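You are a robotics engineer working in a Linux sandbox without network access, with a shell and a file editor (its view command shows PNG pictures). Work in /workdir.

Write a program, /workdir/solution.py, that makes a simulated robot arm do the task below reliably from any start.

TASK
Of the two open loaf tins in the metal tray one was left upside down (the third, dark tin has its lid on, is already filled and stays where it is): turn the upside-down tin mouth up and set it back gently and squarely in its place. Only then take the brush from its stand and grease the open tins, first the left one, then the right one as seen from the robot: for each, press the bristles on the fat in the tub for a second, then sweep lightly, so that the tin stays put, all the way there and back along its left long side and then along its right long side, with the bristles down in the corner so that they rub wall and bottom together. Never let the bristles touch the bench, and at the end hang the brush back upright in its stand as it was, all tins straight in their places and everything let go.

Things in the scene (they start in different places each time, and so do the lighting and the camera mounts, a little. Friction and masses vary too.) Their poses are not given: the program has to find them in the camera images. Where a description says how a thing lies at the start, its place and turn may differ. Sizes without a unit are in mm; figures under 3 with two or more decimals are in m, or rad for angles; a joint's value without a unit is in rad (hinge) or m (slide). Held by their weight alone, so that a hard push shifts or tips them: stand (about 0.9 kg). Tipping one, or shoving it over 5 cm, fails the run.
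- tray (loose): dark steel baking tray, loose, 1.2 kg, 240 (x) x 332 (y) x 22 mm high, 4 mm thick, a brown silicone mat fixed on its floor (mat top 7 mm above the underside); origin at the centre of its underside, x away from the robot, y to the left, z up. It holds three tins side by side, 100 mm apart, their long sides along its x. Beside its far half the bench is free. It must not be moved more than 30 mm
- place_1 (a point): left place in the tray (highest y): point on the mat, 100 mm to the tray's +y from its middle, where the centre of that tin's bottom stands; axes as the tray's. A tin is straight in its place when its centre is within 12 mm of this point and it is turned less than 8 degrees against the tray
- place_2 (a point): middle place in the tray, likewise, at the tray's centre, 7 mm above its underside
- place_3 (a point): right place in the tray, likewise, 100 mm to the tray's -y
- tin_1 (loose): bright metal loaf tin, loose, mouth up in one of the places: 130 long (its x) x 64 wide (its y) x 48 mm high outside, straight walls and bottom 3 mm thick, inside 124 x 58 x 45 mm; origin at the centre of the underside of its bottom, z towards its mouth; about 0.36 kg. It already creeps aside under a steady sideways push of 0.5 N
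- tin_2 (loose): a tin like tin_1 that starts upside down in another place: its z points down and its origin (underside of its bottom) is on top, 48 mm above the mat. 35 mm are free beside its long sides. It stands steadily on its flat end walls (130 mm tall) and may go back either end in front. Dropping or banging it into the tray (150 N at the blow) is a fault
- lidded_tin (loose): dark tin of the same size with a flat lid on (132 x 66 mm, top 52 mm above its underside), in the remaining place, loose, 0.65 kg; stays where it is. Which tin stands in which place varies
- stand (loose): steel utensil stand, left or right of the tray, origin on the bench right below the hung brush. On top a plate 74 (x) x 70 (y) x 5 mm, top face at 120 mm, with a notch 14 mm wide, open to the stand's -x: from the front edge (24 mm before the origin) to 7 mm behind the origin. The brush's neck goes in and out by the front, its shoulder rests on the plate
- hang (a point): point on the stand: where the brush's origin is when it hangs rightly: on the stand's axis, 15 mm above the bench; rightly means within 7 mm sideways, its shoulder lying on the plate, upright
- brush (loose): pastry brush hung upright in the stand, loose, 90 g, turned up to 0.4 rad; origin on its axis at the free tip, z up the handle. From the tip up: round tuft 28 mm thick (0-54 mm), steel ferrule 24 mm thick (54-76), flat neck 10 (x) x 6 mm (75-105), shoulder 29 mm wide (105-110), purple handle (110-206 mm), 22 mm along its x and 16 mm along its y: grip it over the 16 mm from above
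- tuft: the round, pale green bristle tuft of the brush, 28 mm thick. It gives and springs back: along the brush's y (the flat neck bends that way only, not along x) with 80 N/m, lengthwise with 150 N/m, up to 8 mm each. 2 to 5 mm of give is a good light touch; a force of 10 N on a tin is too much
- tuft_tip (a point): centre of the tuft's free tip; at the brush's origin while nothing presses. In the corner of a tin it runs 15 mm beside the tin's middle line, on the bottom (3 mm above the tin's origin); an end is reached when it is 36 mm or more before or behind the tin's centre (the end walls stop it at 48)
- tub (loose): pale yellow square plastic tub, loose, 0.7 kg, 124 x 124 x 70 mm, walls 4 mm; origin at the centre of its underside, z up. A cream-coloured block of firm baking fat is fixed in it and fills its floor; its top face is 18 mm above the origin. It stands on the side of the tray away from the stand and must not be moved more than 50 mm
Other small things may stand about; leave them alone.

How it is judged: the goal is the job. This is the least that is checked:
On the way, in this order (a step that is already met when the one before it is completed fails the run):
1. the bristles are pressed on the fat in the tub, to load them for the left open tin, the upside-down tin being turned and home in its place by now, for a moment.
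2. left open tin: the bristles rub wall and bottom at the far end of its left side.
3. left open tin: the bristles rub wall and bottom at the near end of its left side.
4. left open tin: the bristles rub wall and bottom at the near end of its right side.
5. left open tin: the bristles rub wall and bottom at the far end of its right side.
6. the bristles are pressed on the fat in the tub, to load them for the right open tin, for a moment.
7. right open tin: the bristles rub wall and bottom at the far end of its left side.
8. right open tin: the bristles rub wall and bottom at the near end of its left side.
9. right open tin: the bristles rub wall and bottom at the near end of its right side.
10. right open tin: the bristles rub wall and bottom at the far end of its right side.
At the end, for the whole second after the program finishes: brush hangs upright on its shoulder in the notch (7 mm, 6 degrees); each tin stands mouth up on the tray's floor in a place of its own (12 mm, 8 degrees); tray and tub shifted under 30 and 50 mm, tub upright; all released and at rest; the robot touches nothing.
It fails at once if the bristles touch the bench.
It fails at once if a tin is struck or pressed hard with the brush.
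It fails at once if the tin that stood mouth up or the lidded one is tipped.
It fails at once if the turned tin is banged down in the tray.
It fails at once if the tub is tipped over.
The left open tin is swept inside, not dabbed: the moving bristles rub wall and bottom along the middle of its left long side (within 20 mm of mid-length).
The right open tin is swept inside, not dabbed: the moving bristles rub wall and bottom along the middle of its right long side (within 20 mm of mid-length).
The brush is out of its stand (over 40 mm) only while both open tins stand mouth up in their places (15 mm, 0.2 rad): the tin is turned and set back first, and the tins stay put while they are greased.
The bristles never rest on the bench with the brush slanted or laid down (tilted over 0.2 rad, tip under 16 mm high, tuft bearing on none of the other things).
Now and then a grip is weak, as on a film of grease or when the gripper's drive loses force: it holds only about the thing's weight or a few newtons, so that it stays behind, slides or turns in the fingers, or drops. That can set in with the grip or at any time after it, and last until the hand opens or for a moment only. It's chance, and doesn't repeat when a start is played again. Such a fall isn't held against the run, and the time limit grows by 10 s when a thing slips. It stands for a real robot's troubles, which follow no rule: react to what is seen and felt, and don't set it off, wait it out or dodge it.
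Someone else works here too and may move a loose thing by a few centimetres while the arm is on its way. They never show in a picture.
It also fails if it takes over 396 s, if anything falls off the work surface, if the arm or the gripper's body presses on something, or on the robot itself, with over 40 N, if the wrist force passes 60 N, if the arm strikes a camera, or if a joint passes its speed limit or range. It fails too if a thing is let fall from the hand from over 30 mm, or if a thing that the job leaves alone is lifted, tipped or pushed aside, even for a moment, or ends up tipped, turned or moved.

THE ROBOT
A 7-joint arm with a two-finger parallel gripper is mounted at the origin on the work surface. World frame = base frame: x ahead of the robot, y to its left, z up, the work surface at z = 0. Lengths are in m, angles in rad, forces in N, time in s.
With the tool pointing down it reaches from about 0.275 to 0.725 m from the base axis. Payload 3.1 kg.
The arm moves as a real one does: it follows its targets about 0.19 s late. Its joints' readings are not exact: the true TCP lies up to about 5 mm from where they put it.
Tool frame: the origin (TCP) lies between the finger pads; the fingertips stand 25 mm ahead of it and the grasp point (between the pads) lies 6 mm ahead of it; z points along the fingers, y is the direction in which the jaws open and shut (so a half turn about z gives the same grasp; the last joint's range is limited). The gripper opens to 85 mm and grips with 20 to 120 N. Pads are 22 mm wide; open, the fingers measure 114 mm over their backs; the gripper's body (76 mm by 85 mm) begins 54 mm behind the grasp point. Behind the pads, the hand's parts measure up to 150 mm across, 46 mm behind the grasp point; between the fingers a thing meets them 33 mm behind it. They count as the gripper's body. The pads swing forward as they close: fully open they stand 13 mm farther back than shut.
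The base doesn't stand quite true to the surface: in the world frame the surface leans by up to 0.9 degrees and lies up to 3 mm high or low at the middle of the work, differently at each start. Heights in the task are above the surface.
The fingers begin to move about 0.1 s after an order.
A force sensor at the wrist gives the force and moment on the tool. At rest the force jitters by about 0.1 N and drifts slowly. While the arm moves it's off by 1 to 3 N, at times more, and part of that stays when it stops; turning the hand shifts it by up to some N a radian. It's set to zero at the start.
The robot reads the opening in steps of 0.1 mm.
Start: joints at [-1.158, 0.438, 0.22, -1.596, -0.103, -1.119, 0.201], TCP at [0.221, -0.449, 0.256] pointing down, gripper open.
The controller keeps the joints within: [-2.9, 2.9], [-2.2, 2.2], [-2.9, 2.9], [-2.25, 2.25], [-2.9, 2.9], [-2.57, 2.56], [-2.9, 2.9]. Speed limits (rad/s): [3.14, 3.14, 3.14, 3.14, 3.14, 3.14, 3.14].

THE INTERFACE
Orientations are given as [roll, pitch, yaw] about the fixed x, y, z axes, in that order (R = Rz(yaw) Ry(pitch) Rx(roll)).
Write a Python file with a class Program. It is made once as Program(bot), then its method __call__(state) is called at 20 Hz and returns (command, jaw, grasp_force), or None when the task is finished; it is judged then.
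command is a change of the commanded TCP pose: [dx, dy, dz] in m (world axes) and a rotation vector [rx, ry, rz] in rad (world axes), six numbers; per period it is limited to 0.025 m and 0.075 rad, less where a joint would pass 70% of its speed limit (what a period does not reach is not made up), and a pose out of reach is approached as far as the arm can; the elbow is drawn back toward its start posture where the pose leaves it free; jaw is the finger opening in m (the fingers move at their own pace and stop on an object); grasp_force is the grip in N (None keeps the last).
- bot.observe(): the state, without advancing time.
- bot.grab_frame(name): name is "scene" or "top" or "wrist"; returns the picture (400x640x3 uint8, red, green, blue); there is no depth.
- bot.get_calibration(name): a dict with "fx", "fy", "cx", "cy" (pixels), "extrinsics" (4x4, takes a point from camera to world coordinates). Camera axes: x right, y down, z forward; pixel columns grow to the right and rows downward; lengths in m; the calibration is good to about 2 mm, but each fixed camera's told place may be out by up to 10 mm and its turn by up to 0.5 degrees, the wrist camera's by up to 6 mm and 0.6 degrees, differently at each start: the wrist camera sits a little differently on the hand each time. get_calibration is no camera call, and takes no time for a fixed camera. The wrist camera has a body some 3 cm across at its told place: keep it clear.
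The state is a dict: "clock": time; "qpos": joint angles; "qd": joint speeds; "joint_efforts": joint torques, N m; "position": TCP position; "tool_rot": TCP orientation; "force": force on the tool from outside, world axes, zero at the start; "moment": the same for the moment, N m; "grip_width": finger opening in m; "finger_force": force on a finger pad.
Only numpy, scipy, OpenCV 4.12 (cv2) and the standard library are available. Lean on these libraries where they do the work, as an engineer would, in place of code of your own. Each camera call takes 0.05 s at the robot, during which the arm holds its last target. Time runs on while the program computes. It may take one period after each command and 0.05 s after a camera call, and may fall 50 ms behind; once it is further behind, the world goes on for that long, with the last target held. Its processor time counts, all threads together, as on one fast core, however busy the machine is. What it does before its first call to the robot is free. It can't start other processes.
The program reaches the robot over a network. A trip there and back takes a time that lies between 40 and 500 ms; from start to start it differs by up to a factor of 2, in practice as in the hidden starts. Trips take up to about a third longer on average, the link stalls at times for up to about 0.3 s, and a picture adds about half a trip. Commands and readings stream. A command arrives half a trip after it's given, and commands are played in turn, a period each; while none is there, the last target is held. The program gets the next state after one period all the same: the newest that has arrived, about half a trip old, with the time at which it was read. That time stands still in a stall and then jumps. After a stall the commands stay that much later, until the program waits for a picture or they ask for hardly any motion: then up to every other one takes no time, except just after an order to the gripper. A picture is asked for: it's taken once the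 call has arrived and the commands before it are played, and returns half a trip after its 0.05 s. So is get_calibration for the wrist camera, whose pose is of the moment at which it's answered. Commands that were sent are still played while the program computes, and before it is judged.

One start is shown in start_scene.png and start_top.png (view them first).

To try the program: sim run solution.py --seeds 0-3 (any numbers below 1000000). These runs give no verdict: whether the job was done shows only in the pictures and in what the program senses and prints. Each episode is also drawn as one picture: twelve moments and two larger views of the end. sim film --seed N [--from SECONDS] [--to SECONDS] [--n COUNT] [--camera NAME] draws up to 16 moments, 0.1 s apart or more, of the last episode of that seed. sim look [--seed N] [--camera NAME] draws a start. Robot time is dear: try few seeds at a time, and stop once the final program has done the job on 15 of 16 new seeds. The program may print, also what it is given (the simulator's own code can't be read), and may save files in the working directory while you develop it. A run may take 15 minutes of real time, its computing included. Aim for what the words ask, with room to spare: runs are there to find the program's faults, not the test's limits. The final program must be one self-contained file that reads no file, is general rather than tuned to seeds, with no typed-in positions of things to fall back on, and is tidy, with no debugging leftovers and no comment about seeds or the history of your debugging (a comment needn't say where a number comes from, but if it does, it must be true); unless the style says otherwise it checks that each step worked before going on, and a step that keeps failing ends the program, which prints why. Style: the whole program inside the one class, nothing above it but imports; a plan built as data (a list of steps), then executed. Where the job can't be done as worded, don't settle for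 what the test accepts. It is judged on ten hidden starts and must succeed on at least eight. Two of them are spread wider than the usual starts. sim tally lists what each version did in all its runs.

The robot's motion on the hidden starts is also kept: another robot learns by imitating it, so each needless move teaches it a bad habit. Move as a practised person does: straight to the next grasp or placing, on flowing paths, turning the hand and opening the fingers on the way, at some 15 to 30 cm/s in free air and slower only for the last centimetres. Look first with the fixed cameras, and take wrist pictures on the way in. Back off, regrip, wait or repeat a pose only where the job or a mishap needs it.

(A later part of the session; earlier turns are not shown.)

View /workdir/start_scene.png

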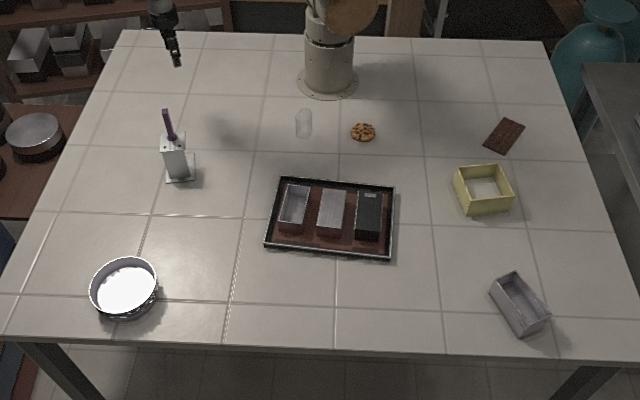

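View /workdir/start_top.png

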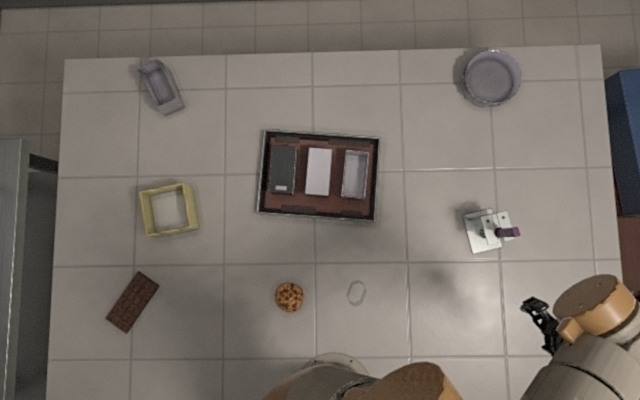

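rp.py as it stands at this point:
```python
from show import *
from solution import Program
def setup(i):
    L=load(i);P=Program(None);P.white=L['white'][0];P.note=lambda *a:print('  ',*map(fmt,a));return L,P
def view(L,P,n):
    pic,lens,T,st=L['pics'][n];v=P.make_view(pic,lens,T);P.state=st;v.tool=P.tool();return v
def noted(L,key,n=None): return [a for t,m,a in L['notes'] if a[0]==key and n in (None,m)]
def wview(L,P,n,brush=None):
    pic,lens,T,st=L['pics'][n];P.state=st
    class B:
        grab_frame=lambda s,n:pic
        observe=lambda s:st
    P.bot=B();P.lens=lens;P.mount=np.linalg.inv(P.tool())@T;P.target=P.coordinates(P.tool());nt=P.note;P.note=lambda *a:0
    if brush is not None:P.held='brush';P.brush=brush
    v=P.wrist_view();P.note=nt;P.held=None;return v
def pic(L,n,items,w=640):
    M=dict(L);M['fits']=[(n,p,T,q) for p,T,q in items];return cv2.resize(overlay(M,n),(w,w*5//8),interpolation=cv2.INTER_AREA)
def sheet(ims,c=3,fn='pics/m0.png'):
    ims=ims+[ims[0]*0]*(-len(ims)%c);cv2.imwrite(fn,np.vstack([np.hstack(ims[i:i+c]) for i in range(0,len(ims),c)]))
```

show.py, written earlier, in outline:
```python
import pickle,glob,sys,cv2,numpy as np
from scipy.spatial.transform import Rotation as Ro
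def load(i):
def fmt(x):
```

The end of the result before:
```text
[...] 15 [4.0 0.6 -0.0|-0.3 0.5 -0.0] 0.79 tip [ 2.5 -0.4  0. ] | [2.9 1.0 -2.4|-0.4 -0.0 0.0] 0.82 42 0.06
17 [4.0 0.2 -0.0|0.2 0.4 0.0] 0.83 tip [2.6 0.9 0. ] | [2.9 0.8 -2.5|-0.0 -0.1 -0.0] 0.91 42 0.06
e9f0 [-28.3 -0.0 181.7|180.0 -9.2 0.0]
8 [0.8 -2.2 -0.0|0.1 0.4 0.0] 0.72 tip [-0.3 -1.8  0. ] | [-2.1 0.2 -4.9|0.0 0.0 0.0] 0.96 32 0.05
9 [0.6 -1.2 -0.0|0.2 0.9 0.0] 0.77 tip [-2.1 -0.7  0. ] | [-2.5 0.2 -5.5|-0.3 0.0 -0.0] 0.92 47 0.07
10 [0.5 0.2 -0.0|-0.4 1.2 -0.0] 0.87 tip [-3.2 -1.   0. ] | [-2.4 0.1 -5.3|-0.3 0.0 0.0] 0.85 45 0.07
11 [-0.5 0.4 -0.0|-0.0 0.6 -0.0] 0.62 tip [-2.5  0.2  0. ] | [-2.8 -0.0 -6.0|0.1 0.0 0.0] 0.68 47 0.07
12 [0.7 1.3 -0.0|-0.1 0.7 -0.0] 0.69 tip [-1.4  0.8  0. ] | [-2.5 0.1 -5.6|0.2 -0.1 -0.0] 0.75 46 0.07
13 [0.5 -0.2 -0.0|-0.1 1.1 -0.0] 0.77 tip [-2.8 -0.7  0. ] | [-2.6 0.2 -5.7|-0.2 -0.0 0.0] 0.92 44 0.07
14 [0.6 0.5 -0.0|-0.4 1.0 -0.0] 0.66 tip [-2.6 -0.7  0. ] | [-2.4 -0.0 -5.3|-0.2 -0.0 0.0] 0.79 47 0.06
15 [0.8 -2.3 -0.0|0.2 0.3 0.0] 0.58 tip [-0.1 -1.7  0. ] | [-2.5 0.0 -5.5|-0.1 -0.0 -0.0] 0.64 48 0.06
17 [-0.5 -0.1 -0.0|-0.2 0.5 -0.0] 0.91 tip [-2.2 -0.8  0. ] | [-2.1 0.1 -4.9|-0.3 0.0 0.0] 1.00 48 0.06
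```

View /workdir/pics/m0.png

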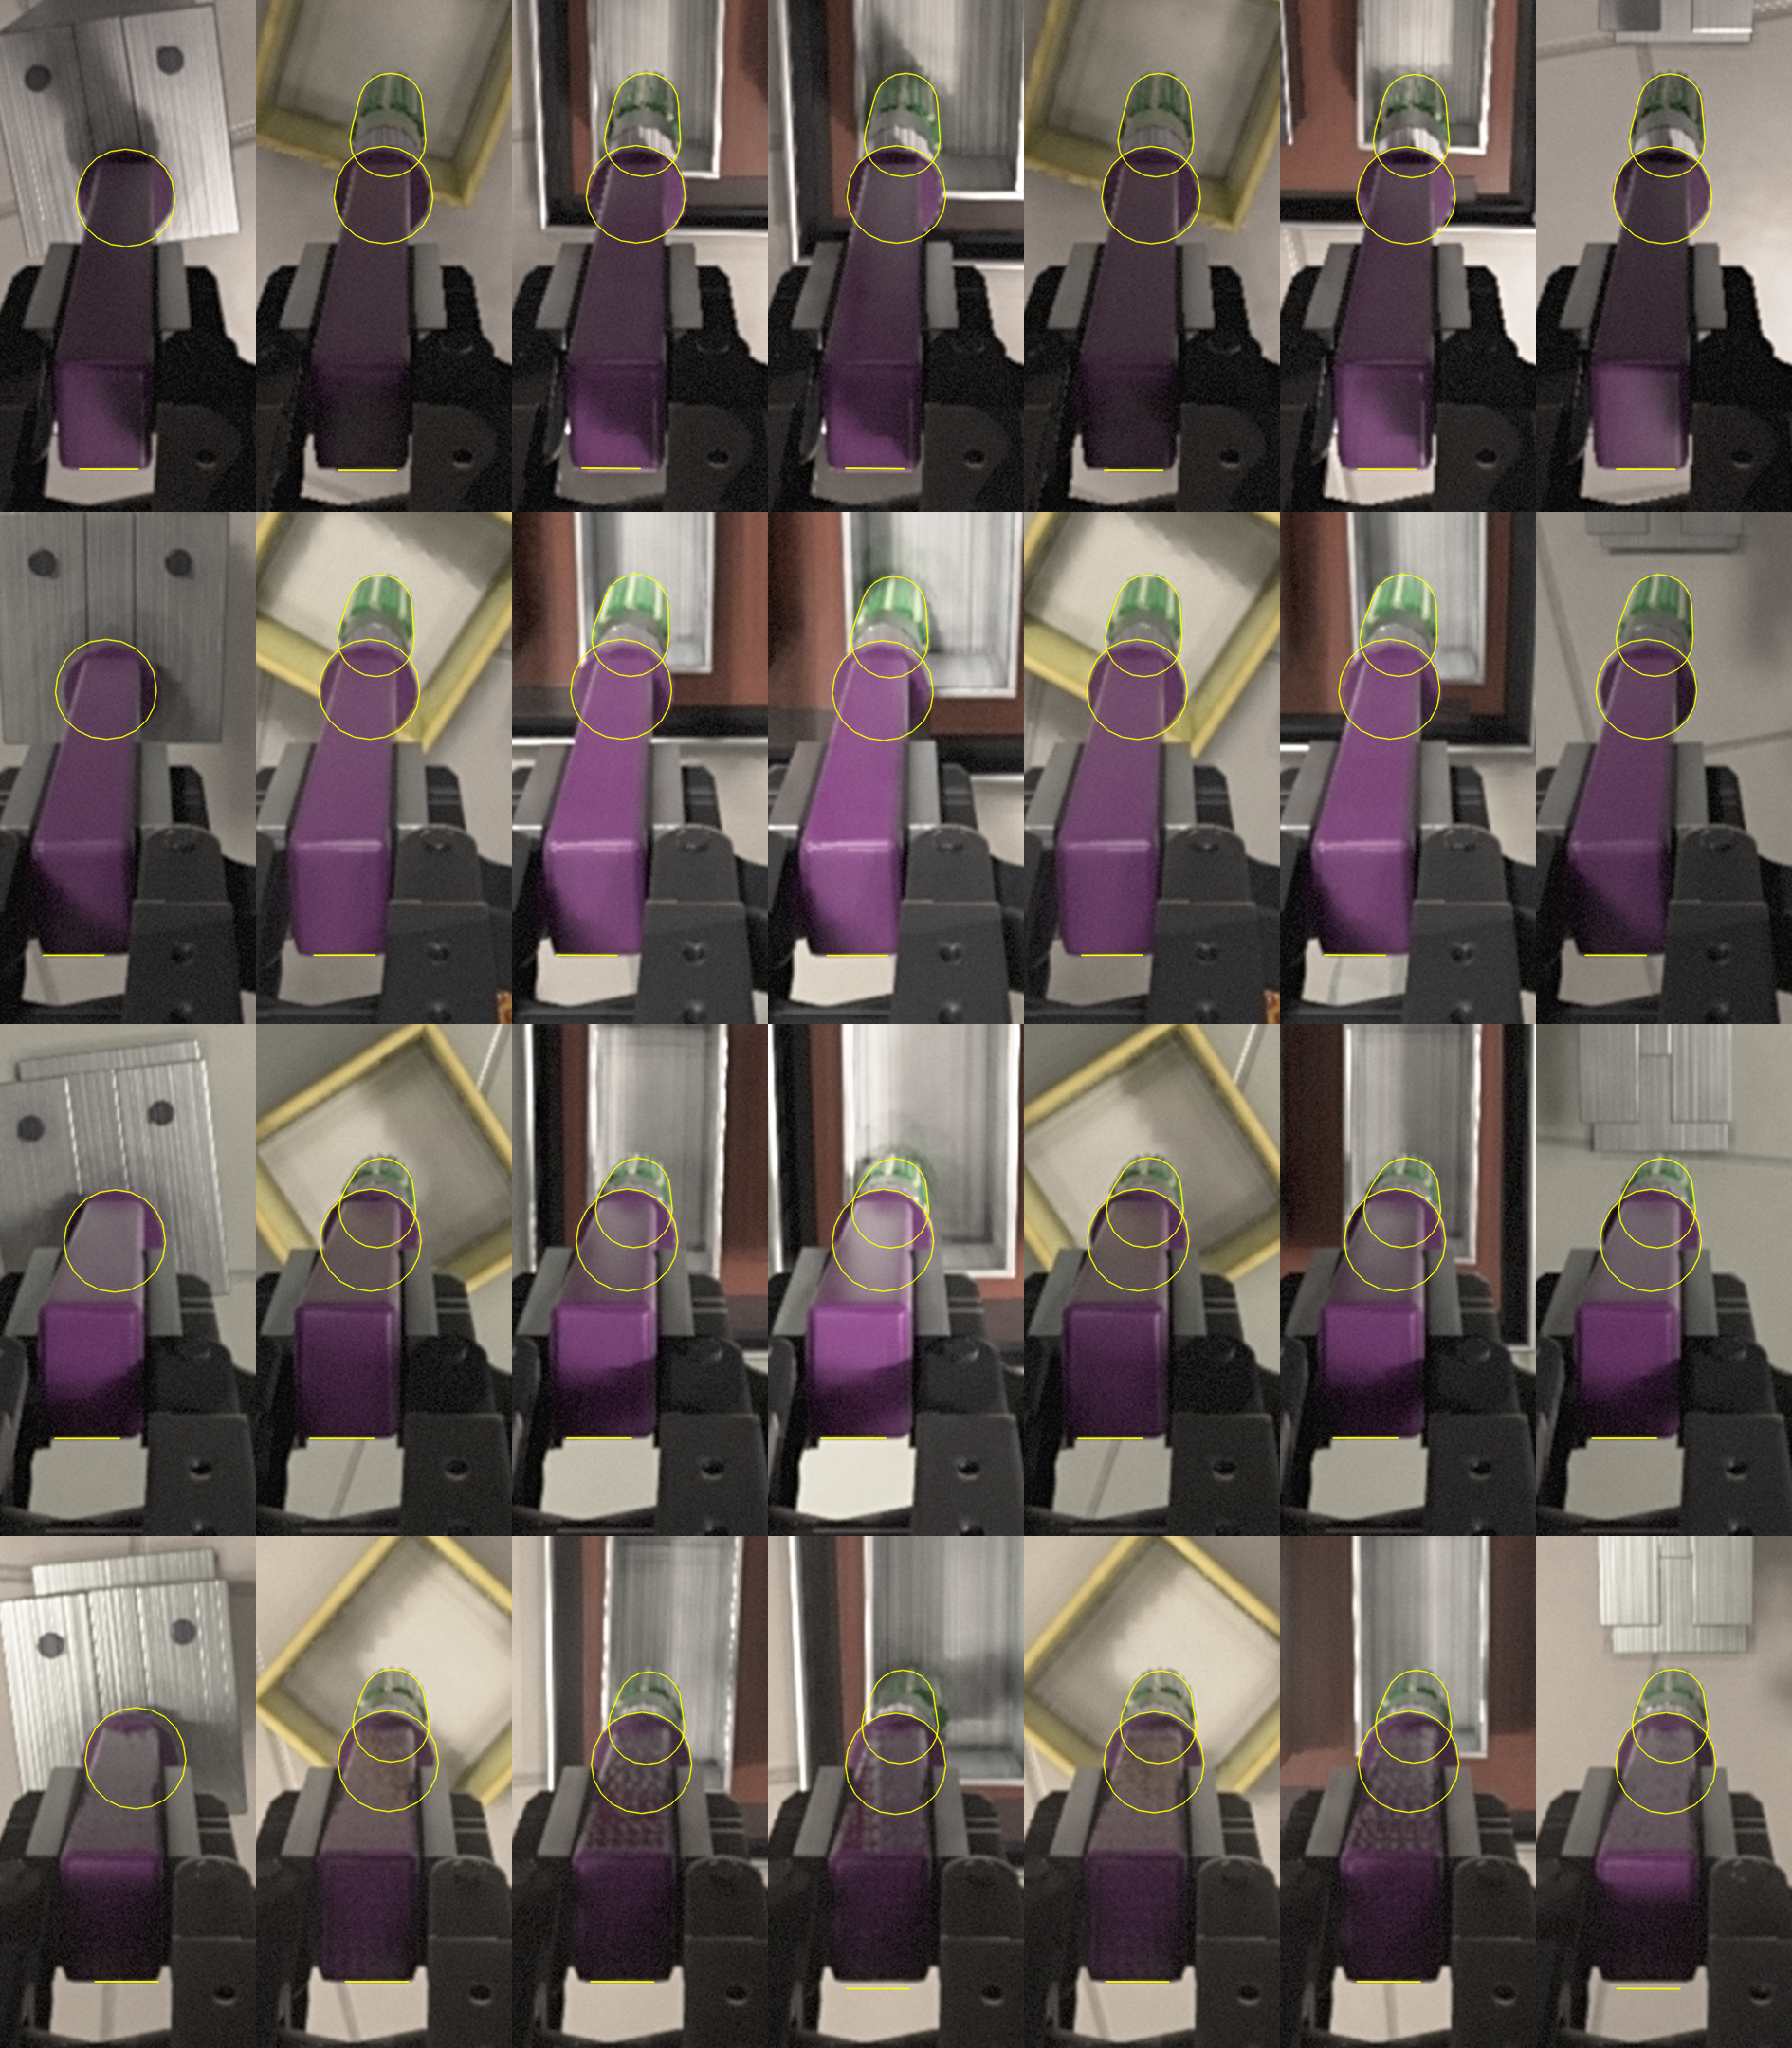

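```bash
cd /workdir && cat > t22.py <<'E'
from rp import *
import time
for id in ['a0c4','9728','ebfb','e9f0']:
    L,P=setup(id)
    b0=noted(L,'gripped')[0][1]
    pivot=P.pose((0,0,P.GRIP_HEIGHT))
    sh=lambda s:s-pivot[:3,3]
    print(id,fmt(b0))
    for n in (8,9,10,11,12,13,14,15,16,17):
        v=wview(L,P,n)
        v.hidden=P.cover(v,[P.apply(v.tool,P.box((-13,13),(s*7,s*24),(-45,26))) for s in (1,-1)],1)
        h,c,f,tu=map(sh,(P.box((-10.5,10.5),(-7.5,7.5),(110,205.5)),P.collar,P.ferrule,P.tuft))
        parts=[(h,P.DARK_PURPLE,1,c),(c,P.DARK_PURPLE,1,h),(tu,P.GREEN,1,h,c,f)]
        if n==8: del parts[2]
        T=v.tool@b0@pivot
        t=time.time()
        g=P.scan(v,parts,[T],(0.008,0.002,0.018),0.001)
        F2,q2=P.best_fit(v,parts,g,np.array([.003,.002,.005,.01,.005,.001]),(4,3,2),T[:3,:3])
        g=P.scan(v,parts,[T@P.pose(pitch=p) for p in np.arange(-.5,.51,.025)],(0.008,0.001,0.03),0.001,6)
        F,q=P.best_fit(v,parts,g,np.array([.003,.002,.005,.01,.02,.001]),(4,3,2),T[:3,:3])
        print(n,fmt(np.linalg.inv(T)@F2),'%.2f'%q2,'tip',(P.apply(np.linalg.inv(v.tool@b0)@F2,-pivot[:3,3])*1e3).round(1),len(P.outline(v,parts,F2,v.hidden)),'| wide',fmt(np.linalg.inv(T)@F),'%.2f'%q,'%.2f'%(time.time()-t))
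E
python3 t22.py; cat > t23.py <<'E'
from show import *
for id in ['7d74','23c4','a0c4','9728','ebfb','e9f0','ddb3','6a91']:
    L=load(id);S=L['states'];print(id)
    jaw=np.array([s[2] for s in S]);i=0
    while i<len(S):
        if jaw[i]==0:
            j=i
            while j<len(S) and jaw[j]==0:j+=1
            k=range(i+8,j,4 if j-i<300 else 30)
            print('  ff',' '.join('%.0f'%S[m][0]['finger_force'] for m in k));print('  w ',' '.join('%.0f'%(S[m][0]['grip_width']*1e4%100) for m in k))
            i=j
        i+=1
E
python3 t23.py
```

```text
a0c4 [0.0 0.0 184.4|180.0 0.0 0.0]
8 [-1.9 -0.1 -1.7|0.0 0.1 0.0] 0.81 tip [-2.1 -0.  -1.7] 27 | wide [-4.5 -0.1 -5.1|-0.0 -1.8 0.0] 0.88 0.28
9 [-1.6 0.4 -1.2|-0.4 -0.1 0.0] 0.83 tip [-1.1 -1.  -1.2] 47 | wide [-3.5 0.5 -3.6|-0.5 -0.9 0.0] 0.89 0.38
10 [0.1 -0.6 2.2|-0.1 -0.0 0.0] 0.77 tip [ 0.1 -1.   2.2] 48 | wide [-3.0 0.0 -3.4|-0.3 -0.8 0.0] 0.76 0.56
11 [-2.2 -0.4 -2.2|0.1 -0.1 0.0] 0.60 tip [-1.9 -0.  -2.2] 45 | wide [-0.4 -0.0 -0.2|-0.7 -0.1 0.0] 0.63 0.49
12 [-1.9 -0.5 -1.9|0.3 -0.1 -0.0] 0.68 tip [-1.5  0.6 -1.9] 47 | wide [-5.1 0.1 -5.8|0.2 -1.3 -0.0] 0.72 0.47
13 [-1.1 0.0 -0.8|-0.3 -0.1 0.0] 0.79 tip [-0.8 -1.  -0.8] 46 | wide [-3.4 0.4 -3.5|-0.5 -1.0 0.0] 0.89 0.52
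14 [3.0 -0.9 12.5|0.0 0.0 -0.0] 0.67 tip [ 2.9 -0.8 12.5] 48 | wide [-2.7 0.1 -2.9|-0.3 -1.0 0.0] 0.68 0.61
15 [-0.4 -0.3 0.0|-0.1 0.0 0.0] 0.62 tip [-0.5 -0.6  0. ] 47 | wide [-4.0 -0.4 -4.5|0.2 -1.8 -0.0] 0.68 0.35
16 [-0.4 -0.4 0.0|0.2 0.1 0.0] 0.68 tip [-0.6  0.1  0. ] 47 | wide [-3.4 -0.2 -3.6|0.2 -0.8 -0.0] 0.72 0.44
17 [-0.5 -0.2 -0.2|-0.2 -0.0 -0.0] 0.91 tip [-0.4 -0.8 -0.2] 47 | wide [-1.7 0.1 -1.6|-0.3 -0.5 0.0] 0.94 0.41
9728 [-0.0 0.0 185.1|180.0 0.0 0.0]
8 [-1.8 0.4 -5.3|-0.0 -0.0 0.0] 0.92 tip [-1.6  0.3 -5.3] 27 | wide [-4.3 0.7 -8.7|0.0 -1.3 0.0] 1.00 0.27
9 [-1.0 0.5 -4.5|-0.1 -0.1 0.0] 0.89 tip [-0.7  0.  -4.5] 46 | wide [-1.4 0.5 -4.9|-0.1 -0.2 0.0] 0.89 0.37
10 [-0.6 0.5 -4.0|-0.2 -0.0 0.0] 0.76 tip [-0.5 -0.  -4. ] 46 | wide [-0.9 0.5 -4.2|-0.2 -0.1 0.0] 0.76 0.42
11 [-0.7 0.8 -3.9|-0.5 0.0 0.0] 0.71 tip [-0.8 -0.7 -3.9] 45 | wide [-0.4 0.7 -3.5|-0.5 0.2 -0.0] 0.71 0.42
12 [-1.4 0.4 -4.8|0.5 -0.1 -0.0] 0.62 tip [-1.2  1.9 -4.8] 45 | wide [-4.5 0.6 -8.9|0.1 -1.7 -0.0] 0.65 0.41
13 [-0.9 0.5 -4.3|-0.2 -0.1 0.0] 0.89 tip [-0.7  0.  -4.3] 46 | wide [-1.5 0.6 -5.1|-0.2 -0.3 0.0] 0.89 0.38
14 [-0.6 0.4 -4.0|-0.1 -0.0 0.0] 0.78 tip [-0.5 -0.  -4. ] 46 | wide [-0.8 0.4 -4.2|-0.1 -0.1 0.0] 0.78 0.38
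15 [-1.1 0.8 -4.5|-0.4 0.0 0.0] 0.69 tip [-1.2 -0.4 -4.5] 45 | wide [-0.9 0.8 -4.2|-0.4 0.1 0.0] 0.69 0.39
16 [-1.8 0.3 -5.3|0.4 -0.0 -0.0] 0.73 tip [-1.7  1.7 -5.3] 45 | wide [-4.3 0.8 -8.7|0.1 -1.4 -0.0] 0.72 0.38
17 [-1.3 0.5 -4.7|-0.1 -0.1 0.0] 0.87 tip [-1.1  0.2 -4.7] 46 | wide [-1.6 0.5 -5.2|-0.1 -0.2 0.0] 0.89 0.38
ebfb [-35.3 0.0 180.3|180.0 -11.5 0.0]
8 [2.9 0.6 -1.9|-0.0 -0.0 0.0] 0.96 tip [ 2.9  0.6 -1.9] 25 | wide [-1.5 1.1 -12.1|0.0 -2.5 -0.0] 1.00 0.24
9 [3.0 0.6 -1.8|0.0 -0.1 -0.0] 0.97 tip [ 3.4  0.8 -1.8] 38 | wide [-6.0 -0.0 -3.8|0.0 20.1 0.0] 1.00 0.36
10 [3.1 0.6 -1.5|-0.0 -0.0 -0.0] 0.82 tip [ 3.3  0.6 -1.5] 38 | wide [-5.9 0.0 -3.5|-0.0 20.1 -0.0] 1.00 0.37
11 [3.0 0.8 -1.9|-0.2 -0.1 0.0] 0.74 tip [ 3.2  0.3 -1.9] 38 | wide [-6.0 -0.0 -3.8|-0.0 20.1 -0.0] 1.00 0.38
12 [3.2 -0.2 -1.4|0.6 0.0 -0.0] 0.67 tip [ 3.1  1.7 -1.4] 39 | wide [-5.9 0.0 -3.6|-0.0 20.1 -0.0] 1.00 0.42
13 [2.8 0.6 -2.1|0.1 -0.2 -0.0] 0.92 tip [ 3.5  0.9 -2.1] 38 | wide [-6.1 -0.0 -3.8|0.0 20.1 0.0] 1.00 0.35
14 [3.1 0.8 -1.8|-0.1 -0.1 0.0] 0.82 tip [ 3.2  0.4 -1.8] 38 | wide [-5.9 -0.0 -3.7|0.0 20.1 0.0] 1.00 0.36
15 [3.0 1.0 -1.8|-0.5 -0.0 0.0] 0.75 tip [ 3.2 -0.6 -1.8] 38 | wide [-6.1 0.0 -3.9|-0.0 20.1 -0.0] 1.00 0.38
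16 [3.1 0.2 -1.6|0.3 -0.0 -0.0] 0.82 tip [ 3.1  1.1 -1.6] 38 | wide [-6.0 0.0 -3.7|-0.0 20.1 -0.0] 1.00 0.36
17 [3.2 0.7 -1.4|-0.0 0.0 -0.0] 0.90 tip [ 3.2  0.7 -1.4] 39 | wide [-5.8 0.0 -3.5|0.0 20.0 0.0] 1.00 0.40
e9f0 [-28.3 -0.0 181.7|180.0 -9.2 0.0]
8 [-2.1 0.1 -4.5|0.0 0.0 0.0] 0.95 tip [-2.2  0.2 -4.5] 20 | wide [0.1 0.1 -0.1|0.0 1.3 0.0] 1.00 0.29
9 [-2.5 0.2 -5.1|-0.3 -0.0 0.0] 0.91 tip [-2.5 -0.7 -5.1] 34 | wide [-2.2 0.1 -4.5|-0.2 0.1 -0.0] 0.91 0.40
10 [-1.8 -0.1 -3.9|-0.2 0.1 0.0] 0.80 tip [-2.1 -0.7 -3.9] 36 | wide [-1.9 -0.1 -3.9|-0.2 0.2 -0.0] 0.83 0.40
11 [-2.5 -0.0 -5.0|0.1 0.0 -0.0] 0.65 tip [-2.5  0.2 -5. ] 34 | wide [-11.0 -0.2 -5.2|-0.0 21.6 -0.0] 0.80 0.41
12 [-2.5 0.0 -5.2|0.2 -0.1 -0.0] 0.74 tip [-2.1  0.6 -5.2] 35 | wide [-12.5 -0.1 -6.4|-0.0 23.1 -0.0] 0.92 0.33
13 [-2.3 0.2 -4.6|-0.2 0.1 -0.0] 0.91 tip [-2.4 -0.6 -4.6] 34 | wide [-0.9 0.1 -2.1|-0.2 0.6 -0.0] 0.92 0.29
14 [-2.0 -0.0 -4.3|-0.2 0.0 0.0] 0.80 tip [-2.1 -0.6 -4.3] 35 | wide [-1.8 -0.0 -3.8|-0.2 0.2 -0.0] 0.81 0.30
15 [-1.9 0.0 -4.0|-0.0 0.1 -0.0] 0.61 tip [-2.1  0.  -4. ] 36 | wide [-12.8 0.1 -6.8|0.0 23.4 0.0] 0.92 0.35
16 [-2.4 -0.2 -5.0|0.1 -0.1 -0.0] 0.71 tip [-2.1 -0.1 -5. ] 35 | wide [-12.3 0.0 -7.4|0.0 21.5 0.0] 0.75 0.32
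17 [-2.0 0.1 -4.2|-0.3 0.0 0.0] 1.00 tip [-2.1 -0.7 -4.2] 35 | wide [-1.8 0.0 -3.8|-0.2 0.1 -0.0] 1.00 0.31
7d74
  ff 0 90 89 89 88 88 86 99 99 99 99 99 99 99 99 99 99 99 99 99 99 99 99 99 99 99 99 99 99 99 99 99 99
  w  71 28 28 28 28 28 28 26 26 26 26 26 26 26 26 26 26 26 26 26 26 26 26 26 26 26 26 26 26 26 26 26 26
  ff 0 0 0 0 0 0 0 0 0 0 0 0 0 0 0 0
  w  71 71 57 0 0 0 0 0 0 0 0 0 0 0 0 0
  ff 0 0 0 0 0 0 0 0 0 0 0 0 0 0 0 0
  w  71 71 57 0 0 0 0 0 0 0 0 0 0 0 0 0
  ff 0 0 0 0 0 0 0 0 0 0 0 0 0 0 0 0
  w  71 71 57 0 0 0 0 0 0 0 0 0 0 0 0 0
  ff 0 0 0 0 0 0 0 0 0 0 0 0 0 0 0 0
  w  71 71 57 0 0 0 0 0 0 0 0 0 0 0 0 0
23c4
  ff 0 90 90 90 88 88 88 88 88 88 88 88 88 88 88 88 88 88 88 88 88 88 88 88 88 88 88 88 88 88 88 88 88 88 88 89
  w  73 30 30 30 30 30 30 30 30 30 30 30 30 30 30 30 30 30 30 30 30 30 30 30 30 30 30 30 30 30 30 30 30 30 30 30
  ff 0 90 18 8 7 8 7 0 0 0 0 0 0 0 0 0 0 0 0 0 0 0 0
  w  84 28 37 39 39 38 25 19 14 0 0 0 0 0 0 0 0 0 0 0 0 0 0
a0c4
  ff 3 91 90 90 89 89 89 89 89 89 89 89 89 89 89 89 89 89 90 90 90 90 90 90 90 90 90 90 90 90
  w  58 29 29 29 29 29 29 29 29 29 29 29 29 29 29 29 29 29 29 29 29 29 29 29 29 29 29 29 29 29
  ff 0 93 23 23 20 94 94 94 94 94 94 94 94 94 94 94 94 94 94 94 94 94 94 94 94 94 94
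  w  58 28 37 37 37 26 26 26 26 26 26 26 26 26 26 26 26 26 26 26 26 26 26 26 26 26 26
  ff 0 60 60 60 60 60 60 60 60 60 60 60 60 60 60 60 60 60 60 60 60 60 60 60 60 60 60 60 60 60 60 60 60 60 60
  w  5 53 53 53 53 53 53 53 53 53 53 53 53 53 53 53 53 53 53 53 53 53 53 53 53 53 53 53 53 53 53 53 53 53 53
9728
  ff 0 90 92 93 90 89 89 89 89 89 89 89 89 89 89 89 89 89 89 89 89 89 89 89 89 89 89 89 89 89 89 89 89 89 89 89 89
  w  73 28 28 28 28 28 28 28 28 28 28 28 28 28 28 28 28 28 28 28 28 28 28 28 28 28 28 28 28 28 28 28 28 28 28 28 28
  ff 0 92 92 92 92 92 92 92 92 92 92 91 91 91 91 91 91 91 91 91 91 91 91 91 91 91 91 91 91 91 91 91 91 91 91 92
  w  62 28 28 28 28 28 28 28 28 28 28 28 28 28 28 28 28 28 28 28 28 28 28 28 28 28 28 28 28 28 28 28 28 28 28 28
  ff 0 60 60 60 60 60 60 60 60 60 60 60 60 60 60 60 60 60 60 60 60 60 60 60 60 60 60 60 60 60 60 60 60 60
  w  29 53 53 53 53 53 53 53 53 53 53 53 53 53 53 53 53 53 53 53 53 53 53 53 53 53 53 53 53 53 53 53 53 53
ebfb
  ff 0 92 93 92 92 90 90 90 90 90 90 90 90 90 90 90 90 90 90 90 90 90 90 90 90 90 90 90 90 90 90 90 90 90 90 90 90 90 90 90 90 90
  w  35 29 29 29 29 29 29 29 29 29 29 29 29 29 29 29 29 29 29 29 29 29 29 29 29 29 29 29 29 29 29 29 29 29 29 29 29 29 29 29 29 29
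  ff 0 91 91 91 91 90 90 90 90 90 90 90 90 90 90 90 90 90 90 90 90 90 90 90 90 90 90 90 90 90 90 90 90 90 90 90 90 90 90 90 90 90
  w  35 30 30 30 30 30 30 30 30 30 30 30 30 30 30 30 30 30 30 30 30 30 30 30 30 30 30 30 30 30 30 30 30 30 30 30 30 30 30 30 30 30
  ff 0 61 61 61 61 61 61 61 61 61 61 61 61 61 61 61 61 61 61 61 61 61 61 61 61 61 61 61 61 61 61 61 61 61 61 61
  w  94 52 52 52 52 52 52 52 52 52 52 52 52 52 52 52 52 52 52 52 52 52 52 52 52 52 52 52 52 52 52 52 52 52 52 52
e9f0
  ff 0 89 89 89 89 89 89 89 89 89 89 89 89 89 89 89 89 89 89 89 89 89 89 89 89 89 89 89 89 89 89 89 89 89 89 89 89
  w  84 30 30 30 30 30 30 30 30 30 30 30 30 30 30 30 30 30 30 30 30 30 30 30 30 30 30 30 30 30 30 30 30 30 30 30 30
  ff 0 89 89 89 89 88 88 88 88 88 88 88 88 88 88 88 88 88 88 88 88 88 88 88 88 88 88 88 88 88 88 88 88 88 88 88
  w  84 30 30 30 30 30 30 30 30 30 30 30 30 30 30 30 30 30 30 30 30 30 30 30 30 30 30 30 30 30 30 30 30 30 30 30
  ff 0 65 65 65 65 65 65 65 65 65 65 65 65 65 65 65 65 65 65 65 65 65 65 65 65 65 65 65 65 65 65 65 65 65 65
  w  29 52 52 52 52 52 52 52 52 52 52 52 52 52 52 52 52 52 52 52 52 52 52 52 52 52 52 52 52 52 52 52 52 52 52
ddb3
  ff 0 92 11 10 95 95 95 95 96 95 95 96 96 96 96 96 96 96 96 96 96 96 96 96 96 96 96 96 96 96 96 96 96 96
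  w  94 28 38 38 25 25 25 25 25 25 25 25 25 25 25 25 25 25 25 25 25 25 25 25 25 25 25 25 25 25 25 25 25 25
  ff 0 90 90 90 89 89 89 89 89 89 89 89 89 89 89 89 89 89 89 89 89 89 89 89 89 89 89 89 89
  w  94 28 28 28 28 28 28 28 28 28 28 28 28 28 28 28 28 28 28 28 28 28 28 28 28 28 28 28 28
  ff 0 60 60 60 60 67
  w  43 16 16 16 16 15
6a91
  ff 0 89 89 89 89 89 89 89 89 89 89 89 89 89 89 89 89 89 89 89 89 89 89 89 89 89 89 89 89
  w  17 31 31 31 31 31 31 31 31 31 31 31 31 31 31 31 31 31 31 31 31 31 31 31 31 31 31 31 31
  ff 0 90 91 91 90 90 89 89 89 89 89 89 89 89 89 89 89 89 89 89 89 89 89 89 89 89 89 89 89 89 89 89 90
  w  17 30 30 30 30 30 30 30 30 30 30 30 30 30 30 30 30 30 30 30 30 30 30 30 30 30 30 30 30 30 30 30 30
  ff 0 0 63 63 63 63 63 63 63 63 63 65
  w  68 67 53 53 53 53 53 53 53 53 53 52
```

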